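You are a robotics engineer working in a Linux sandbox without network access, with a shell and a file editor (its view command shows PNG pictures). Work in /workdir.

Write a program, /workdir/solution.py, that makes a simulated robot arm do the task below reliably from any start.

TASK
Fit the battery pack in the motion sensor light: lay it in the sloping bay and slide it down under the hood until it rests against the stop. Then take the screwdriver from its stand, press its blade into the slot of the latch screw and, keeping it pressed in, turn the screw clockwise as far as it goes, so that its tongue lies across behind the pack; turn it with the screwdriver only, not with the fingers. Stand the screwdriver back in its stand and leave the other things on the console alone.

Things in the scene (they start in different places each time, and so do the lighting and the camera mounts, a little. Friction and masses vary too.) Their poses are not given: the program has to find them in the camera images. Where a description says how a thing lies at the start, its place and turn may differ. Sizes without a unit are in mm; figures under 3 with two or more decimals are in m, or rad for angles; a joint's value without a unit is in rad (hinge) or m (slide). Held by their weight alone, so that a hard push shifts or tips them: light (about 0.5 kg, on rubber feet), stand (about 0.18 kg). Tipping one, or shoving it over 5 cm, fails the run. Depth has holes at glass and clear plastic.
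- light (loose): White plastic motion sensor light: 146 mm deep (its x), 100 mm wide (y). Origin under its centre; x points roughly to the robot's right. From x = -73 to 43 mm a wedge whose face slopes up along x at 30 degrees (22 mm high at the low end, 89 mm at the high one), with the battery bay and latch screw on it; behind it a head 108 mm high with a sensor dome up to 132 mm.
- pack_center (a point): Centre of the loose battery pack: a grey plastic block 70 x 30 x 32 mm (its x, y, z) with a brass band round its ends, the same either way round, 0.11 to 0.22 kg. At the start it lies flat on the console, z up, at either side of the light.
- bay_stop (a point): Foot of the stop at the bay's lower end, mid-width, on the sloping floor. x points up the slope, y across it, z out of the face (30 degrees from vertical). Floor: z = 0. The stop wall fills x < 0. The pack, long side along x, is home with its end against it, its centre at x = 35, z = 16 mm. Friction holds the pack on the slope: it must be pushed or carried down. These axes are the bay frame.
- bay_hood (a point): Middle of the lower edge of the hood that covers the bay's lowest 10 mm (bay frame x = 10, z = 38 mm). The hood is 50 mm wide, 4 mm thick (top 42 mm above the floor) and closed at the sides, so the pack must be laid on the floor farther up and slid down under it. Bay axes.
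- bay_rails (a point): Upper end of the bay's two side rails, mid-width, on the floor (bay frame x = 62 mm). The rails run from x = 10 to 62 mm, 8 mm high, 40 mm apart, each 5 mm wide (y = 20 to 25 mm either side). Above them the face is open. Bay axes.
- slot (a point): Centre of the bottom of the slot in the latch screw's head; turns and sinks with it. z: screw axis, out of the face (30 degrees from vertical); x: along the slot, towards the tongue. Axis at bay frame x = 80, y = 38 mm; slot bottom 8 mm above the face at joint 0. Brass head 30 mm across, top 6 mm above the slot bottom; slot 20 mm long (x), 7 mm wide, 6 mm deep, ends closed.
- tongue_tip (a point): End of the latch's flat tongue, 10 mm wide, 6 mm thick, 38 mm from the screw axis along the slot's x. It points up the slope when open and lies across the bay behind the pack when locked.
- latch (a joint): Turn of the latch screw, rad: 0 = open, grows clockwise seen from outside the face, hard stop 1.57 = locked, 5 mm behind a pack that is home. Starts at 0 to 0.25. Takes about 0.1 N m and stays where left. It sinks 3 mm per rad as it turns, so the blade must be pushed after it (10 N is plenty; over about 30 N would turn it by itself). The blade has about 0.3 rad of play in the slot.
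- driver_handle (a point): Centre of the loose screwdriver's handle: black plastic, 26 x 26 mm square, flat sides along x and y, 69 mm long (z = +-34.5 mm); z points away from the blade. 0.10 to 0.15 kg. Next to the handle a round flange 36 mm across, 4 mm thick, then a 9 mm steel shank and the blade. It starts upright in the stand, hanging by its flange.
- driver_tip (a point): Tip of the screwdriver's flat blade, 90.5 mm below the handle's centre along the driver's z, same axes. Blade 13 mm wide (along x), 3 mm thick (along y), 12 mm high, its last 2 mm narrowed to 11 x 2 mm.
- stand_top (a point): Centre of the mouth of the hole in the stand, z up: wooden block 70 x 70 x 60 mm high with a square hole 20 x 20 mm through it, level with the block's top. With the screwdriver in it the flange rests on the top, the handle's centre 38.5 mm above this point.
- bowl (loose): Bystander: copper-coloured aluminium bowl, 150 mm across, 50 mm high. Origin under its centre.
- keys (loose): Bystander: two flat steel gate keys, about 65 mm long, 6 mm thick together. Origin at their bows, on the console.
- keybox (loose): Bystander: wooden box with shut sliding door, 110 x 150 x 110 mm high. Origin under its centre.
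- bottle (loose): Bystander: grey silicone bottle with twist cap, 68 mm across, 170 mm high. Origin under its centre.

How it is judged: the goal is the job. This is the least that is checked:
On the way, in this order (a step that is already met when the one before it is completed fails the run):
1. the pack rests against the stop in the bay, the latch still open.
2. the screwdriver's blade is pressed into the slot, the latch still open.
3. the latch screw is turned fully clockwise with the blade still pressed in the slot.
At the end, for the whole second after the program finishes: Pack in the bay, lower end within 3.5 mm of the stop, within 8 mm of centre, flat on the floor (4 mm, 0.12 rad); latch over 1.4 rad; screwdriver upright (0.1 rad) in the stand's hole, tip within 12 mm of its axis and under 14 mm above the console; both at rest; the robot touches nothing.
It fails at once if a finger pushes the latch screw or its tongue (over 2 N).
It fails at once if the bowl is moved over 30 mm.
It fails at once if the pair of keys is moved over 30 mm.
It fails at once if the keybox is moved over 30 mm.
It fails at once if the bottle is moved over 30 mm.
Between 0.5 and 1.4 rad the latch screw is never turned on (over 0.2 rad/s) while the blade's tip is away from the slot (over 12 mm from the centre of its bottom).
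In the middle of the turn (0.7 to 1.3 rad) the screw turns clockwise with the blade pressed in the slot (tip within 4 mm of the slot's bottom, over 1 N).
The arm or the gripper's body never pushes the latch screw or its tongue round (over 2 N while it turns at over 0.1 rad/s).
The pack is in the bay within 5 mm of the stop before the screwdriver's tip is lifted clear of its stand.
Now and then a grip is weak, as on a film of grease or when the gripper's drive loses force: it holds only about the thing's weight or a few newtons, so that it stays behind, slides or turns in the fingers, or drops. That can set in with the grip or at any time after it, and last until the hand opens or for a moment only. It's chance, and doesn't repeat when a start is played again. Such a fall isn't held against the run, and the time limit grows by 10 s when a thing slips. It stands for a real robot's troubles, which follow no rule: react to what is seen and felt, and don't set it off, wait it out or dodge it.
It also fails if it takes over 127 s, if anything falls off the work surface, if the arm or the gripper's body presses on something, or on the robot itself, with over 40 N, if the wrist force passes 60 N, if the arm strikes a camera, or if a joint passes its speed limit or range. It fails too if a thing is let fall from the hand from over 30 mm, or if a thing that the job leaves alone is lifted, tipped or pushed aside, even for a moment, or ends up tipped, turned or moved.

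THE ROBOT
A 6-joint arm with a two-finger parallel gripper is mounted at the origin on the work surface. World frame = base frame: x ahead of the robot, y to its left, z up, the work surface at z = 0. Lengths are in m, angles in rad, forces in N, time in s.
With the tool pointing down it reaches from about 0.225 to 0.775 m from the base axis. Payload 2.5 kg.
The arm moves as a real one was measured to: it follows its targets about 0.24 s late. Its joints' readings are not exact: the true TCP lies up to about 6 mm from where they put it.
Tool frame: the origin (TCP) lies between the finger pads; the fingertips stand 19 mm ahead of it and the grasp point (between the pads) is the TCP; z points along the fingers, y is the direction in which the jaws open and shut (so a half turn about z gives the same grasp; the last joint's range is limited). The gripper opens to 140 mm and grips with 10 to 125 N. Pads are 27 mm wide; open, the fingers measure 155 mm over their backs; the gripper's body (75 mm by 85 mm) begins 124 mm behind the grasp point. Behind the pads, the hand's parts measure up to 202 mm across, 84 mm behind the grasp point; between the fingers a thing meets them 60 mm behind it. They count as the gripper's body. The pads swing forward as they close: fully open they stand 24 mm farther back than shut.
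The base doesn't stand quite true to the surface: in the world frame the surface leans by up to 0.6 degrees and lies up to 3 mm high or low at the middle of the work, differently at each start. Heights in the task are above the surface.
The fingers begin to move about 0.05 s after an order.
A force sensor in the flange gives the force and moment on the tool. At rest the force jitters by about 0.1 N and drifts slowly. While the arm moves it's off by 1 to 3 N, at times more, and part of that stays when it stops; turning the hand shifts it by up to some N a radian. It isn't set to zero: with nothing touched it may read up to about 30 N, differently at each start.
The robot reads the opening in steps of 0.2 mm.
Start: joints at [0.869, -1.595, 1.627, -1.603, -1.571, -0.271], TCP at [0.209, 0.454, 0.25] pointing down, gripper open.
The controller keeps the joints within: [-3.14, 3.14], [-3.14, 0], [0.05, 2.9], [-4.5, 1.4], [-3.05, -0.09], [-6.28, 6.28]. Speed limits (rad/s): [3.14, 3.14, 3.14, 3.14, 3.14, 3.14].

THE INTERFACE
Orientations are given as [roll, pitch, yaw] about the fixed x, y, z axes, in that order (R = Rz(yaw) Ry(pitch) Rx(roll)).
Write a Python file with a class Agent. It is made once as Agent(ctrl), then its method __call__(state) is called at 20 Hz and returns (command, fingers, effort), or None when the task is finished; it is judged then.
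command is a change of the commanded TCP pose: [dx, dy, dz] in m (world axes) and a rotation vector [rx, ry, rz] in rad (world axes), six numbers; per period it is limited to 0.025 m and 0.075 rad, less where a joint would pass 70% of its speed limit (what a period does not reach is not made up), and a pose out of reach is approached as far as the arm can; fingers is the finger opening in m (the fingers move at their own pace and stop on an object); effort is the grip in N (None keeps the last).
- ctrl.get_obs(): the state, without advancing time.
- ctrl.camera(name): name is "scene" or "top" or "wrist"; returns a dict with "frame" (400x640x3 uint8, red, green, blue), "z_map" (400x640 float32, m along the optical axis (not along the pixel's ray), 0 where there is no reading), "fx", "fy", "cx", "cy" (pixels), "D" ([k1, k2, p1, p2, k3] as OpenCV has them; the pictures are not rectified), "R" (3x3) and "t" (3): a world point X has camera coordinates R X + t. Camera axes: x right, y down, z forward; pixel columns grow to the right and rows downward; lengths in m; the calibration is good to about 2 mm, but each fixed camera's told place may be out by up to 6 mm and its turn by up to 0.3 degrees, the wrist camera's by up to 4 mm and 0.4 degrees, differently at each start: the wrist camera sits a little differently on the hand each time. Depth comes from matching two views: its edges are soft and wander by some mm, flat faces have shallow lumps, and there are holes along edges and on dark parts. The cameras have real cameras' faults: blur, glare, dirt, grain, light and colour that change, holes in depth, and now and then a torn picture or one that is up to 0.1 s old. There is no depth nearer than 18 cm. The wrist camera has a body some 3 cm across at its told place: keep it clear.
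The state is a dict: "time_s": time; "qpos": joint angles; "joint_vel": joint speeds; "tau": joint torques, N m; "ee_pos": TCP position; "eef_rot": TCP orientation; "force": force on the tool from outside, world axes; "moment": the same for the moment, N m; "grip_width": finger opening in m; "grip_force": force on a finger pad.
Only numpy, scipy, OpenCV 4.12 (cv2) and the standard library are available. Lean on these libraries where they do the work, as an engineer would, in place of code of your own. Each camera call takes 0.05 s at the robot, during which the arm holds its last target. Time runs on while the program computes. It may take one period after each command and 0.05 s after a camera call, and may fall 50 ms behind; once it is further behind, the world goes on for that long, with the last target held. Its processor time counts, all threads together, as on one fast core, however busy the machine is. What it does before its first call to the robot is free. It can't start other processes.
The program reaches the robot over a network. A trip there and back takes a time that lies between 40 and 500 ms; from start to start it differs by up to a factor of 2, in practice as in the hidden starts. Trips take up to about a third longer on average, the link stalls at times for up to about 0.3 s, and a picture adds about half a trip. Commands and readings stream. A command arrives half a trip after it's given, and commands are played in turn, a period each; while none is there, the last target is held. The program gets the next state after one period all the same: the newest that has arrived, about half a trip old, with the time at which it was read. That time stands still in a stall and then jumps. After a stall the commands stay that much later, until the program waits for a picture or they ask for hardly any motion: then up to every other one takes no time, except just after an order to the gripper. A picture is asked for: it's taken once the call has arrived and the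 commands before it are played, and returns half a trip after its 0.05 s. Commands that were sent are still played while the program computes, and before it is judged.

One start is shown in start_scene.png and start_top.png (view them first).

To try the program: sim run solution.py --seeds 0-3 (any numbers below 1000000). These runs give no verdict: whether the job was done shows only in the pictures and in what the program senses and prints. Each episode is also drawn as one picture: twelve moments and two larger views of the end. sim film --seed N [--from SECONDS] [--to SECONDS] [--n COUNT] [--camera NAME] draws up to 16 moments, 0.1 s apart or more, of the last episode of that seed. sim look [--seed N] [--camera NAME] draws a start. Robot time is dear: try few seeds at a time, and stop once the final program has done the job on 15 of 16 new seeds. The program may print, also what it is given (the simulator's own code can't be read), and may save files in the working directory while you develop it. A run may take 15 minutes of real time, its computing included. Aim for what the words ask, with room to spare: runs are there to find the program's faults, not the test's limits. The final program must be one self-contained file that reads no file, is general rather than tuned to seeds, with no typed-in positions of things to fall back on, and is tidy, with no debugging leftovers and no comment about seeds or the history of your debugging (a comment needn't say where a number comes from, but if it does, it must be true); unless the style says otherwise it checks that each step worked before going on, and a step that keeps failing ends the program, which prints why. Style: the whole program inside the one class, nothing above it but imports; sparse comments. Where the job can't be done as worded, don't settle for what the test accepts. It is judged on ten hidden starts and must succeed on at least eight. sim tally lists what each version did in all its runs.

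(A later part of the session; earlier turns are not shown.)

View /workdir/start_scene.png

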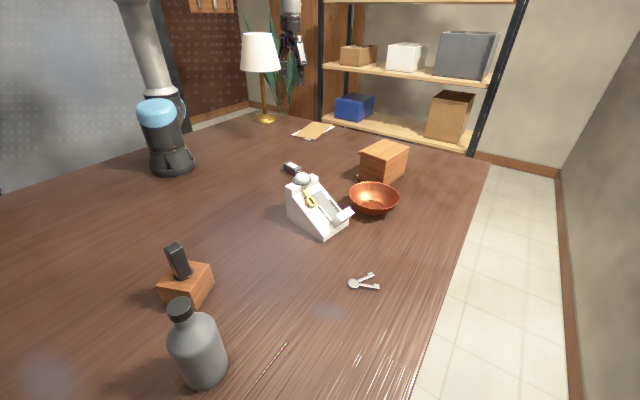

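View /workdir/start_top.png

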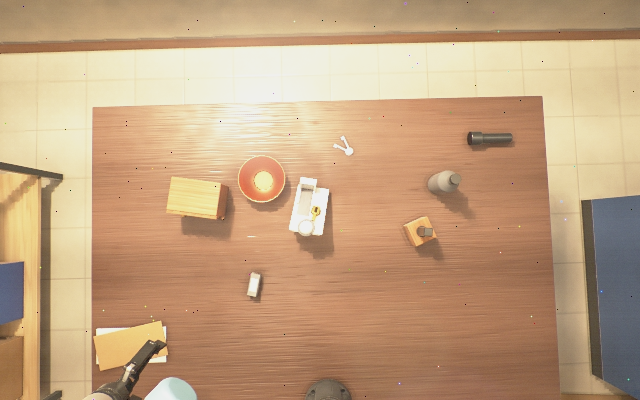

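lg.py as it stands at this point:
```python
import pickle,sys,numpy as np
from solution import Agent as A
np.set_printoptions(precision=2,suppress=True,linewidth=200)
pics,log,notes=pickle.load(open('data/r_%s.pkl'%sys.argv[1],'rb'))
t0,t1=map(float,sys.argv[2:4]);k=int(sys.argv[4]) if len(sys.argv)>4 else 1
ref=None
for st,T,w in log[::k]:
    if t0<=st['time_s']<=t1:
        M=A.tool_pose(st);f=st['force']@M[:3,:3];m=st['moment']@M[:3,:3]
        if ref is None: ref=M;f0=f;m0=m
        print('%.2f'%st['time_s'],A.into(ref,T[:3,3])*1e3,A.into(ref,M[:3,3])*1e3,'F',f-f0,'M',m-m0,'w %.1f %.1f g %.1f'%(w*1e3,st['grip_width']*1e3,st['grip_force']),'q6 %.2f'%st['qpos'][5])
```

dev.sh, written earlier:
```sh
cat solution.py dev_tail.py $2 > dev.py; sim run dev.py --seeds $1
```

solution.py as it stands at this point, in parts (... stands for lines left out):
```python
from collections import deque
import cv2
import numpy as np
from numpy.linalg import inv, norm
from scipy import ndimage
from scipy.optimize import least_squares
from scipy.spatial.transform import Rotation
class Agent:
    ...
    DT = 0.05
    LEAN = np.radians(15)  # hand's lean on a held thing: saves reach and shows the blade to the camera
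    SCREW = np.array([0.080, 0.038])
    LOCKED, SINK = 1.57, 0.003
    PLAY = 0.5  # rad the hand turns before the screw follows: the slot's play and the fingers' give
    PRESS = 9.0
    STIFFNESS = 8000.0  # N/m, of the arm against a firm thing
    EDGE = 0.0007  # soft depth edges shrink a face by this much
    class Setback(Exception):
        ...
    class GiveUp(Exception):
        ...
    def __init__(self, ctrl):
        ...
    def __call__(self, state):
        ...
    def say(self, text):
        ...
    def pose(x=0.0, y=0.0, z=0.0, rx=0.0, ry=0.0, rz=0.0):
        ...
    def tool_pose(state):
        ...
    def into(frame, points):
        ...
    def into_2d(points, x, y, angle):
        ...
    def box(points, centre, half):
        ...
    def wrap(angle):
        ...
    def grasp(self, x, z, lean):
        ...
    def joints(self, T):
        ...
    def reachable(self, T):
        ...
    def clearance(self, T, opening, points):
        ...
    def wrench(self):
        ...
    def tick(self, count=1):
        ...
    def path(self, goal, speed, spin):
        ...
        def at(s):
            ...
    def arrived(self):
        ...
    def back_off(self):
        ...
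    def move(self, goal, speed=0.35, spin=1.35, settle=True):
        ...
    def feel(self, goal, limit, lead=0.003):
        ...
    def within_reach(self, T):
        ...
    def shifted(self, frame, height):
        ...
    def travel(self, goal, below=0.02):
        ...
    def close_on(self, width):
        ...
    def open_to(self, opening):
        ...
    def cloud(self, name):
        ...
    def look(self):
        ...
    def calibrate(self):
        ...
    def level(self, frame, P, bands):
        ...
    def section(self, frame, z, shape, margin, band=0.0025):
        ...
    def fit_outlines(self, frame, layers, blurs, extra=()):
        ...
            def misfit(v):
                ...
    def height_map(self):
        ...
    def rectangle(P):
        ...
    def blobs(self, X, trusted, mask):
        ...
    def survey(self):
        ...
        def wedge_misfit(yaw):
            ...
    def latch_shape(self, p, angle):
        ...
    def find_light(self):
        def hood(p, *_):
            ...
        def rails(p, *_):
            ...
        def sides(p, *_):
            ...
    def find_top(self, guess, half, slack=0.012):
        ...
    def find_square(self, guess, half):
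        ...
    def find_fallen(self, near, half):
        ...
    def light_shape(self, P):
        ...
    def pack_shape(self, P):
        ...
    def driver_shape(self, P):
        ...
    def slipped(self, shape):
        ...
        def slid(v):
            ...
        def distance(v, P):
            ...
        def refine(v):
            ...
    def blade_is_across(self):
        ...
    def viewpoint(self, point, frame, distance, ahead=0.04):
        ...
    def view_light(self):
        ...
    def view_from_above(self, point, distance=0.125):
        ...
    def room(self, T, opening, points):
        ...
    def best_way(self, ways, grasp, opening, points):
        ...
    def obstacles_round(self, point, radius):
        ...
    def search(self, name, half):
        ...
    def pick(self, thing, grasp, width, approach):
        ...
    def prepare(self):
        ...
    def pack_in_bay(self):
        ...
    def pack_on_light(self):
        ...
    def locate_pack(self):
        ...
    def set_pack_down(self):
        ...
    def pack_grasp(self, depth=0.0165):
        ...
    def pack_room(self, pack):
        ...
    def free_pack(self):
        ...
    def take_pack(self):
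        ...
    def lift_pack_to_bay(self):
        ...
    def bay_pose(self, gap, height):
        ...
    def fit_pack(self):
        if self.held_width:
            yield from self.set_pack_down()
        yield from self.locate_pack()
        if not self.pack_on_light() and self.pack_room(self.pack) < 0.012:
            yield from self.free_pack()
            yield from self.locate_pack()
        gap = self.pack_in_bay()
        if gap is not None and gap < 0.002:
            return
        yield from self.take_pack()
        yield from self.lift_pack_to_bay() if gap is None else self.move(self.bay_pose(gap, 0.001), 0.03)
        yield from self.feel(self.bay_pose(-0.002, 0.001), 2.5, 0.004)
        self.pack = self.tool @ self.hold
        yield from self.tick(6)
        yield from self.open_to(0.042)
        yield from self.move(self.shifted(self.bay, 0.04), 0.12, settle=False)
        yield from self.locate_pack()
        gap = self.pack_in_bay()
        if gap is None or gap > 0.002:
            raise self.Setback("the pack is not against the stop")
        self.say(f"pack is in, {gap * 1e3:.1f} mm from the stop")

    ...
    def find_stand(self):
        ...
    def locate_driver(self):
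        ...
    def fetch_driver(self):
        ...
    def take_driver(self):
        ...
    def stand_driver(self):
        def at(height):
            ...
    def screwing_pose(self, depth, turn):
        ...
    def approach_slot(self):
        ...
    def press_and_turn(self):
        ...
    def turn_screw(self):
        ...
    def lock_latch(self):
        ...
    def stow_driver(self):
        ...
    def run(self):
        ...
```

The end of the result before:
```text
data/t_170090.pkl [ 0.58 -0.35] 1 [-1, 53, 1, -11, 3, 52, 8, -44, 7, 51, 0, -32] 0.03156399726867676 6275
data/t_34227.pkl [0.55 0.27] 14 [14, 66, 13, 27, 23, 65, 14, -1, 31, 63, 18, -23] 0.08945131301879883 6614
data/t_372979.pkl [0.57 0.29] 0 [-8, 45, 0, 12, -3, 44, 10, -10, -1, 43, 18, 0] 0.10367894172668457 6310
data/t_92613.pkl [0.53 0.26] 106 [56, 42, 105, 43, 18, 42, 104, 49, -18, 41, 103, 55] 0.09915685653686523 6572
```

```bash
cd /workdir; sed -i 's/self.pack_room(self.pack) < 0.012/self.pack_room(self.pack) < 0.015/' solution.py; ls -tr data/t_* | cat -n | grep -E "170090|372979|92613|34227|329467|106826"; sim look --seed 100 --camera top
```

```text
     1	data/t_170090.pkl
     6	data/t_372979.pkl
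    11	data/t_329467.pkl
    21	data/t_92613.pkl
    24	data/t_106826.pkl
    28	data/t_34227.pkl
picture: /workdir/pics/look_1.png
```

```bash
cd /workdir; for s in 100 101 102 103 104 105 106 107 108 109 110 111 120 121 122 123 124 125 126 127; do p=$(sim look --seed $s --camera top | awk '{print $2}'); cp $p data/look_$s.png; done; python3 - <<'E'
import cv2,pickle,glob,numpy as np
def f(i): g=cv2.GaussianBlur(cv2.cvtColor(cv2.resize(i,(640,400)),cv2.COLOR_BGR2GRAY).astype('f4'),(0,0),2);g-=cv2.GaussianBlur(g,(0,0),8);g=g[110:320,160:500];return g/np.linalg.norm(g)
L={n:f(cv2.imread(n)) for n in glob.glob('data/look_*')}
for k in(170090,372979,329467,92613,106826,34227):
    a=f(pickle.load(open('data/t_%d.pkl'%k,'rb'))['top']['frame'][...,::-1].copy());print(k,max(((a*v).sum(),n) for n,v in L.items()))
E
```

```text
170090 (np.float32(0.99845237), 'data/look_102.png')
372979 (np.float32(0.9994118), 'data/look_106.png')
329467 (np.float32(0.9998832), 'data/look_110.png')
92613 (np.float32(0.976215), 'data/look_120.png')
106826 (np.float32(0.9917997), 'data/look_123.png')
34227 (np.float32(0.9994651), 'data/look_127.png')
```

```bash
cd /workdir; sh dev.sh 102,106,110,123 | sed 's/np.float64//g'; sim tally | tail -2
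```

```text
seed 102: ran (84.58 s, 2.79 s of it while the program computed)
  peaks (forces smoothed over 0.04 s; joint_speed as a share of its limit): {'wrist_N': 28.69, 'joint_speed': 0.54}
  printed:
    [  7.8 s] moving the pack clear of its neighbour
    [ 19.8 s] fit_pack: the hand ran into something
    [ 43.6 s] pack is in, 0.2 mm from the stop
    [ 64.6 s] ((0.002085384239606247), (0.0020909276982673058), (2.3042270152368403), (2.0153493177763577), (0.0814660499601424))
    [ 68.8 s] latch is locked, at 1.57 rad
    [ 82.5 s] screwdriver is back in its stand
    /workdir/data/r_1700.pkl
seed 106: ran (49.24 s, 0.89 s of it while the program computed)
  peaks (forces smoothed over 0.04 s; joint_speed as a share of its limit): {'wrist_N': 21.48, 'joint_speed': 0.53}
  printed:
    [  7.0 s] moving the pack clear of its neighbour
    [ 18.9 s] fit_pack: the hand ran into something
    [ 24.8 s] fit_pack: the pack is nowhere to be seen
    [ 30.4 s] fit_pack: the pack is nowhere to be seen
    [ 36.0 s] fit_pack: the pack is nowhere to be seen
    [ 41.5 s] fit_pack: the pack is nowhere to be seen
    [ 47.1 s] fit_pack: the pack is nowhere to be seen
    [ 47.7 s] giving up: fit_pack keeps failing
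    /workdir/data/r_3729.pkl
seed 110: ran (70.92 s, 2.58 s of it while the program computed)
  peaks (forces smoothed over 0.04 s; joint_speed as a share of its limit): {'wrist_N': 14.98, 'joint_speed': 0.53}
  printed:
    [ 27.4 s] pack is in, 0.2 mm from the stop
    [ 49.2 s] ((0.0013381632024367842), (0.002043396790281332), (2.1646126186750596), (1.875872578270577), (-0.03448874371115557))
    [ 53.9 s] latch is locked, at 1.59 rad
    [ 68.6 s] screwdriver is back in its stand
    /workdir/data/r_3294.pkl
seed 123: ran (69.34 s, 2.61 s of it while the program computed)
  peaks (forces smoothed over 0.04 s; joint_speed as a share of its limit): {'wrist_N': 23.91, 'joint_speed': 0.5}
  printed:
    [ 25.3 s] pack is in, 0.1 mm from the stop
    [ 47.8 s] ((0.0013933821395391156), (0.0021186057832934804), (2.2739801054240236), (2.000926363037198), (0.09162264005960824))
    [ 52.3 s] latch is locked, at 1.58 rad
    [ 65.1 s] stow_driver: the hand ran into something
    [ 67.2 s] screwdriver is back in its stand
    /workdir/data/r_1068.pkl
seed 102 drawn, picture: /workdir/pics/film_66_102.png
seed 106 drawn, picture: /workdir/pics/film_66_106.png
seed 110 drawn, picture: /workdir/pics/film_66_110.png
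seed 123 drawn, picture: /workdir/pics/film_66_123.png
4 run
version 10, dev.py: 4 runs, on seeds 102,106,110,123; peak wrist force 29 N, highest fall 0 mm, largest shift of a thing to be left alone 0 mm
The program as it stands hasn't run.
```

```bash
cd /workdir; python3 lg.py 3729 9.5 20.5 4; echo; python3 lg.py 1068 62.3 65.8 2
```

View /workdir/pics/film_66_106.png

```text
9.54 [ 9.18 14.82  0.02] [0. 0. 0.] F [0. 0. 0.] M [0. 0. 0.] w 92.0 92.0 g 0.0 q6 -3.05
9.74 [11.   13.63 11.82] [4.01 6.6  0.06] F [1.11 0.58 1.66] M [-0.05  0.16 -0.  ] w 92.0 92.0 g 0.0 q6 -3.31
9.94 [16.77  9.83 49.19] [ 7.44 12.02  0.08] F [ 2.79 -0.65  0.62] M [-0.17  0.28 -0.01] w 92.0 92.0 g 0.0 q6 -3.52
10.14 [21.07  7.01 77.01] [ 8.91 14.06  1.5 ] F [ 2.83  0.4  -1.02] M [-0.21  0.25 -0.02] w 92.0 92.0 g 0.0 q6 -3.61
10.33 [21.4   6.79 79.17] [11.33 12.98 17.42] F [ 3.79  1.39 -1.33] M [-0.23  0.27 -0.05] w 92.0 92.0 g 0.0 q6 -3.63
10.54 [21.4   6.79 79.17] [16.4   9.72 50.52] F [4.25 1.73 0.31] M [-0.23  0.31 -0.05] w 92.0 92.0 g 0.0 q6 -3.63
10.74 [21.4   6.79 79.17] [20.13  7.53 71.76] F [3.12 0.23 1.58] M [-0.21  0.33 -0.02] w 92.0 92.0 g 0.0 q6 -3.63
10.94 [21.4   6.79 79.17] [21.16  6.94 77.67] F [4.32 0.57 0.03] M [-0.22  0.31 -0.02] w 92.0 92.0 g 0.0 q6 -3.63
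11.14 [22.13  6.31 83.89] [21.35  6.82 78.88] F [ 4.1   0.32 -0.58] M [-0.22  0.29 -0.02] w 92.0 92.0 g 0.0 q6 -3.63
11.33 [24.44  4.79 98.84] [21.39  6.79 79.12] F [ 3.96  0.41 -0.31] M [-0.21  0.29 -0.02] w 92.0 92.0 g 0.0 q6 -3.63
11.54 [ 26.74   3.28 113.79] [21.45  6.72 79.86] F [ 3.7   0.23 -0.24] M [-0.21  0.29 -0.02] w 92.0 92.0 g 0.0 q6 -3.63
11.74 [ 27.47   2.8  118.51] [22.45  6.05 86.64] F [3.69 1.22 0.11] M [-0.22  0.31 -0.03] w 92.0 92.0 g 0.0 q6 -3.63
11.93 [ 27.47   2.8  118.51] [24.3   4.82 98.72] F [2.86 0.95 0.41] M [-0.21  0.31 -0.03] w 92.0 92.0 g 0.0 q6 -3.63
12.14 [ 27.47   2.8  118.51] [ 26.43   3.43 112.21] F [ 3.14  0.56 -0.82] M [-0.22  0.28 -0.02] w 92.0 92.0 g 0.0 q6 -3.63
12.33 [ 27.47   2.8  118.51] [ 27.27   2.93 117.06] F [3.43 0.94 0.22] M [-0.21  0.31 -0.03] w 92.0 92.0 g 0.0 q6 -3.63
12.55 [ 27.47   2.8  118.51] [ 27.44   2.82 118.26] F [3.09 1.17 0.65] M [-0.22  0.31 -0.03] w 0.0 92.0 g 0.0 q6 -3.63
12.74 [ 27.47   2.8  118.51] [ 27.46   2.8  118.46] F [2.88 0.97 0.53] M [-0.21  0.3  -0.03] w 0.0 92.0 g 0.0 q6 -3.63
12.94 [ 27.47   2.8  118.51] [ 27.03   2.98 118.05] F [ 1.56  1.61 -4.65] M [-0.37 -0.19 -0.02] w 0.0 67.4 g 53.9 q6 -3.63
13.14 [ 25.65   3.99 106.71] [ 27.02   2.98 118.05] F [ 1.84  1.59 -4.45] M [-0.37 -0.09 -0.02] w 0.0 67.4 g 53.9 q6 -3.63
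13.34 [20.07  7.66 70.58] [ 27.02   2.98 118.05] F [ 1.77  1.44 -4.26] M [-0.37 -0.09 -0.01] w 0.0 67.4 g 53.9 q6 -3.63
13.54 [17.8   9.16 55.87] [ 27.46   2.95 116.3 ] F [4.27 0.45 2.53] M [-0.21  0.55 -0.04] w 0.0 67.3 g 53.4 q6 -3.63
13.72 [36.8   1.85 52.19] [ 24.85   4.56 100.53] F [4.9  1.33 2.82] M [-0.21  0.52 -0.02] w 0.0 67.3 g 53.4 q6 -3.63
13.95 [64.58 -8.84 46.82] [19.56  7.78 69.64] F [3.77 1.41 1.87] M [-0.22  0.47 -0.04] w 0.0 67.3 g 53.4 q6 -3.63
14.14 [66.21 -9.91 57.38] [22.37  7.16 58.48] F [ 2.57 -0.32  3.27] M [-0.17  0.31 -0.03] w 0.0 67.3 g 53.4 q6 -3.63
14.35 [ 68.18 -11.21  70.14] [45.8  -1.82 51.01] F [3.78 1.46 1.73] M [-0.24  0.58 -0.03] w 0.0 67.3 g 53.4 q6 -3.65
14.54 [ 68.18 -11.21  70.14] [60.12 -7.31 49.98] F [4.34 0.32 2.12] M [-0.22  0.55 -0.02] w 0.0 67.3 g 53.4 q6 -3.66
14.75 [ 68.18 -11.21  70.14] [65.91 -9.96 60.99] F [4.57 0.27 2.37] M [-0.21  0.52 -0.02] w 0.0 67.3 g 53.4 q6 -3.66
14.95 [ 68.18 -11.21  70.14] [ 67.91 -10.99  68.19] F [3.39 1.53 2.52] M [-0.23  0.5  -0.04] w 0.0 67.3 g 53.4 q6 -3.66
15.15 [ 68.5  -11.43  72.5 ] [ 68.32 -11.22  69.92] F [3.93 1.51 2.11] M [-0.23  0.49 -0.04] w 0.0 67.3 g 53.4 q6 -3.66
15.35 [ 70.28 -12.65  85.93] [ 68.39 -11.26  70.27] F [3.7  1.21 2.02] M [-0.22  0.49 -0.04] w 0.0 67.3 g 53.4 q6 -3.66
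15.52 [ 72.16 -13.96 100.15] [ 68.4  -11.27  70.42] F [4.07 1.28 2.52] M [-0.23  0.5  -0.05] w 0.0 67.3 g 53.4 q6 -3.66
15.75 [ 72.63 -14.28 103.7 ] [ 69.03 -11.74  76.  ] F [4.1  2.23 1.27] M [-0.23  0.46 -0.05] w 0.0 67.3 g 53.4 q6 -3.66
15.94 [ 72.63 -14.28 103.7 ] [ 70.62 -12.87  87.98] F [4.05 0.65 1.36] M [-0.21  0.48 -0.02] w 0.0 67.3 g 53.4 q6 -3.66
16.12 [ 72.63 -14.28 103.7 ] [ 72.05 -13.83  98.26] F [4.12 0.22 1.61] M [-0.22  0.48 -0.03] w 0.0 67.3 g 53.4 q6 -3.66
16.35 [ 72.64 -14.29 103.77] [ 72.76 -14.26 102.94] F [4.75 0.58 1.65] M [-0.22  0.48 -0.02] w 0.0 67.3 g 53.4 q6 -3.66
16.54 [ 72.76 -14.37 104.68] [ 72.84 -14.33 103.71] F [4.08 0.65 1.23] M [-0.22  0.47 -0.03] w 0.0 67.3 g 53.4 q6 -3.66
16.74 [ 72.93 -14.49 105.98] [ 72.86 -14.33 103.87] F [4.55 0.85 1.83] M [-0.22  0.48 -0.04] w 0.0 67.3 g 53.4 q6 -3.66
16.93 [ 73.1  -14.61 107.29] [ 72.88 -14.36 104.14] F [4.12 1.04 1.7 ] M [-0.22  0.48 -0.05] w 0.0 67.3 g 53.4 q6 -3.66
17.11 [ 73.19 -14.67 107.94] [ 72.98 -14.43 104.9 ] F [3.9  1.22 2.08] M [-0.22  0.48 -0.04] w 0.0 67.3 g 53.4 q6 -3.66
17.34 [ 73.36 -14.79 109.24] [ 73.17 -14.56 106.27] F [3.32 1.47 1.77] M [-0.23  0.48 -0.04] w 0.0 67.3 g 53.4 q6 -3.66
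17.55 [ 73.54 -14.91 110.54] [ 73.32 -14.66 107.39] F [3.46 0.79 1.78] M [-0.22  0.47 -0.02] w 0.0 67.3 g 53.4 q6 -3.66
17.73 [ 73.67 -15.   111.52] [ 73.43 -14.74 108.23] F [3.91 0.98 1.62] M [-0.22  0.48 -0.03] w 0.0 67.3 g 53.4 q6 -3.66
17.94 [ 73.79 -15.09 112.5 ] [ 73.6  -14.86 109.51] F [4.46 1.15 1.44] M [-0.22  0.47 -0.04] w 0.0 67.3 g 53.4 q6 -3.66
18.15 [ 73.48 -14.85 109.73] [ 73.03 -14.71 109.94] F [  3.59   3.27 -12.2 ] M [-0.82  0.55 -0.01] w 0.0 67.4 g 54.5 q6 -3.66
18.35 [ 73.48 -14.85 109.73] [ 72.4  -14.51 110.21] F [  2.64   4.27 -22.18] M [-1.36  0.37  0.05] w 89.4 67.4 g 55.3 q6 -3.66
18.55 [ 73.48 -14.85 109.73] [ 72.73 -14.66 109.96] F [2.62 1.49 0.61] M [-0.17  0.34 -0.05] w 89.4 68.3 g 36.5 q6 -3.66
18.74 [ 73.44 -14.83 109.6 ] [ 73.48 -14.86 109.95] F [3.68 0.88 0.07] M [-0.22  0.31 -0.03] w 70.0 89.4 g 0.0 q6 -3.66
18.94 [ 73.49 -14.86 109.86] [ 73.49 -14.85 109.78] F [4.26 1.24 0.19] M [-0.22  0.3  -0.04] w 70.0 89.4 g 0.0 q6 -3.66
19.10 [ 73.18 -14.65 107.84] [ 73.45 -14.81 109.35] F [ 3.69  0.03 -0.09] M [ 0.04  0.38 -0.03] w 70.0 70.3 g 0.5 q6 -3.66
19.35 [ 68.93 -11.86  80.31] [ 73.27 -14.77 109.44] F [ 3.69  1.68 -3.62] M [-0.44  0.42 -0.05] w 70.0 70.0 g 2.2 q6 -3.66
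19.54 [64.62 -9.02 52.37] [ 73.24 -14.76 109.54] F [ 3.66  1.99 -3.9 ] M [-0.44  0.34 -0.06] w 70.0 70.0 g 2.0 q6 -3.66
19.74 [64.04 -9.04 49.85] [ 73.57 -14.8  108.87] F [5.39 0.75 2.96] M [-0.22  0.54 -0.03] w 70.0 70.0 g 1.8 q6 -3.66
19.95 [ 60.75 -12.51  45.86] [ 71.04 -13.2   92.91] F [3.91 0.93 3.59] M [-0.22  0.54 -0.05] w 70.0 70.0 g 1.8 q6 -3.66
20.11 [ 56.05 -17.46  40.16] [ 67.16 -10.93  71.11] F [4.35 0.54 2.72] M [-0.21  0.48 -0.03] w 70.0 70.0 g 1.8 q6 -3.66
20.35 [ 51.35 -22.41  34.46] [64.44 -9.62 53.51] F [4.09 1.11 3.75] M [-0.21  0.53 -0.04] w 70.0 70.0 g 1.8 q6 -3.64

62.36 [0.05 0.06 0.52] [0. 0. 0.] F [0. 0. 0.] M [0. 0. 0.] w 0.0 25.5 g 48.9 q6 -2.35
62.42 [0.17 0.06 0.96] [0.04 0.01 0.17] F [0.11 0.34 0.33] M [ 0.01 -0.01 -0.  ] w 0.0 25.5 g 48.9 q6 -2.35
62.56 [0.34 0.06 1.6 ] [0.08 0.01 0.33] F [0.25 0.31 0.06] M [ 0.01 -0.01 -0.01] w 0.0 25.5 g 48.9 q6 -2.35
62.65 [0.52 0.06 2.24] [0.09 0.01 0.37] F [ 0.47  0.6  -0.01] M [ 0.01 -0.   -0.01] w 0.0 25.5 g 48.9 q6 -2.35
62.75 [0.69 0.06 2.87] [0.11 0.01 0.42] F [ 0.29  0.79 -0.27] M [ 0.   -0.01 -0.01] w 0.0 25.5 g 48.9 q6 -2.35
62.86 [0.86 0.06 3.51] [0.15 0.02 0.59] F [ 0.8   0.85 -0.31] M [ 0.   -0.01 -0.01] w 0.0 25.5 g 48.9 q6 -2.35
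62.95 [0.94 0.06 3.83] [0.23 0.02 0.9 ] F [-0.19  0.83 -0.14] M [ 0.  0. -0.] w 0.0 25.5 g 48.9 q6 -2.35
62.97 [1.03 0.06 4.15] [0.25 0.01 0.97] F [-0.03  0.31  0.95] M [0.01 0.   0.01] w 0.0 25.5 g 48.9 q6 -2.35
63.16 [1.12 0.07 4.47] [0.53 0.01 1.99] F [-0.38  0.67  0.26] M [0.01 0.   0.  ] w 0.0 25.5 g 48.9 q6 -2.35
63.26 [1.29 0.07 5.1 ] [0.68 0.01 2.55] F [0.3  0.82 1.01] M [ 0.03 -0.   -0.  ] w 0.0 25.5 g 48.9 q6 -2.35
63.33 [1.46 0.07 5.74] [ 0.77 -0.    2.86] F [0.05 0.75 0.5 ] M [ 0.02 -0.01 -0.01] w 0.0 25.5 g 48.9 q6 -2.35
63.46 [1.63 0.07 6.38] [0.86 0.01 3.25] F [ 0.32 -0.03  0.36] M [ 0.02 -0.01 -0.01] w 0.0 25.5 g 48.9 q6 -2.35
63.56 [1.71 0.07 6.7 ] [0.98 0.01 3.66] F [0.33 0.49 0.33] M [ 0.   -0.01 -0.01] w 0.0 25.5 g 48.9 q6 -2.35
63.66 [1.8  0.07 7.02] [1.08 0.01 4.08] F [-0.06  0.44  0.4 ] M [ 0.02 -0.   -0.  ] w 0.0 25.5 g 48.9 q6 -2.35
63.75 [1.97 0.07 7.65] [1.21 0.01 4.54] F [-0.41  0.29  0.37] M [ 0.01 -0.01  0.  ] w 0.0 25.5 g 48.9 q6 -2.35
63.85 [2.14 0.07 8.29] [1.37 0.01 5.12] F [-0.97  0.96  0.54] M [0.02 0.   0.02] w 0.0 25.5 g 48.9 q6 -2.35
63.96 [2.27 0.07 8.77] [1.54 0.01 5.77] F [-0.54  0.92 -0.05] M [0.02 0.01 0.01] w 0.0 25.5 g 48.9 q6 -2.35
64.06 [2.33 0.07 9.  ] [1.71 0.01 6.36] F [-0.91  0.7  -0.84] M [-0.    0.    0.01] w 0.0 25.5 g 48.9 q6 -2.35
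64.16 [2.12 0.05 8.15] [1.8  0.02 6.85] F [-0.28  0.06 -4.09] M [ 0.19 -0.06 -0.02] w 0.0 25.5 g 49.2 q6 -2.35
64.26 [1.8  0.02 6.85] [1.52 0.25 7.01] F [ -0.67  -1.24 -10.85] M [ 0.62 -0.08 -0.04] w 0.0 25.5 g 50.1 q6 -2.35
64.37 [1.8  0.02 6.85] [1.24 0.47 7.18] F [ -1.47  -2.46 -18.46] M [ 1.06 -0.12 -0.06] w 50.0 25.5 g 50.9 q6 -2.35
64.46 [1.8  0.02 6.85] [1.04 0.63 7.29] F [ -1.5   -2.83 -23.15] M [ 1.36 -0.16 -0.07] w 50.0 25.5 g 51.4 q6 -2.35
64.57 [1.8  0.02 6.85] [0.95 0.71 7.31] F [ -2.29  -2.77 -22.07] M [ 1.19 -0.27 -0.07] w 50.0 25.5 g 51.5 q6 -2.35
64.65 [1.8  0.02 6.85] [1.07 0.63 7.18] F [-3.56  1.16 -9.78] M [-0.05 -0.97 -0.03] w 50.0 25.5 g 50.0 q6 -2.35
64.76 [1.8  0.02 6.85] [1.87 0.09 7.39] F [-1.    0.99 -0.1 ] M [ 0.05 -0.06  0.01] w 50.0 41.5 g 0.0 q6 -2.35
64.86 [1.59 0.03 6.11] [1.87 0.04 7.16] F [-1.47  0.72 -0.31] M [ 0.04 -0.08  0.02] w 50.0 50.1 g 0.0 q6 -2.35
64.95 [1.87 0.04 7.16] [1.83 0.04 7.01] F [-1.31  0.57 -0.59] M [ 0.02 -0.08  0.02] w 50.0 50.1 g 0.0 q6 -2.35
65.06 [1.85 0.03 7.07] [1.82 0.02 6.92] F [-1.39  0.63  0.03] M [ 0.03 -0.09  0.01] w 50.0 50.1 g 0.0 q6 -2.35
65.11 [1.82 0.02 6.92] [1.81 0.02 6.9 ] F [-1.12  0.55 -0.24] M [ 0.04 -0.08  0.02] w 50.0 50.1 g 0.0 q6 -2.35
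65.26 [1.82 0.02 6.92] [1.71 0.02 6.52] F [-0.95  0.72 -0.73] M [ 0.03 -0.1   0.  ] w 50.0 50.1 g 0.0 q6 -2.35
65.35 [0.27 0.04 1.13] [1.68 0.05 6.5 ] F [-0.67  1.26  0.02] M [ 0.04 -0.09  0.01] w 70.0 50.1 g 0.0 q6 -2.35
65.46 [ -3.34   0.1  -12.4 ] [1.78 0.02 6.78] F [-1.16  0.82  0.07] M [ 0.03 -0.09  0.02] w 70.0 50.1 g 0.0 q6 -2.35
65.55 [ -8.5    0.18 -31.72] [1.8  0.02 6.88] F [-1.1   0.99  0.16] M [ 0.03 -0.1   0.01] w 70.0 50.1 g 0.0 q6 -2.35
65.66 [-13.66   0.26 -51.05] [1.82 0.02 6.9 ] F [-0.63  0.63 -0.38] M [ 0.03 -0.08  0.02] w 70.0 54.0 g 0.0 q6 -2.35
65.76 [-18.11   0.32 -67.72] [ 1.61 -0.04  5.9 ] F [ 0.14  0.97 -0.36] M [ 0.02 -0.07 -0.01] w 70.0 69.8 g 0.0 q6 -2.35
```

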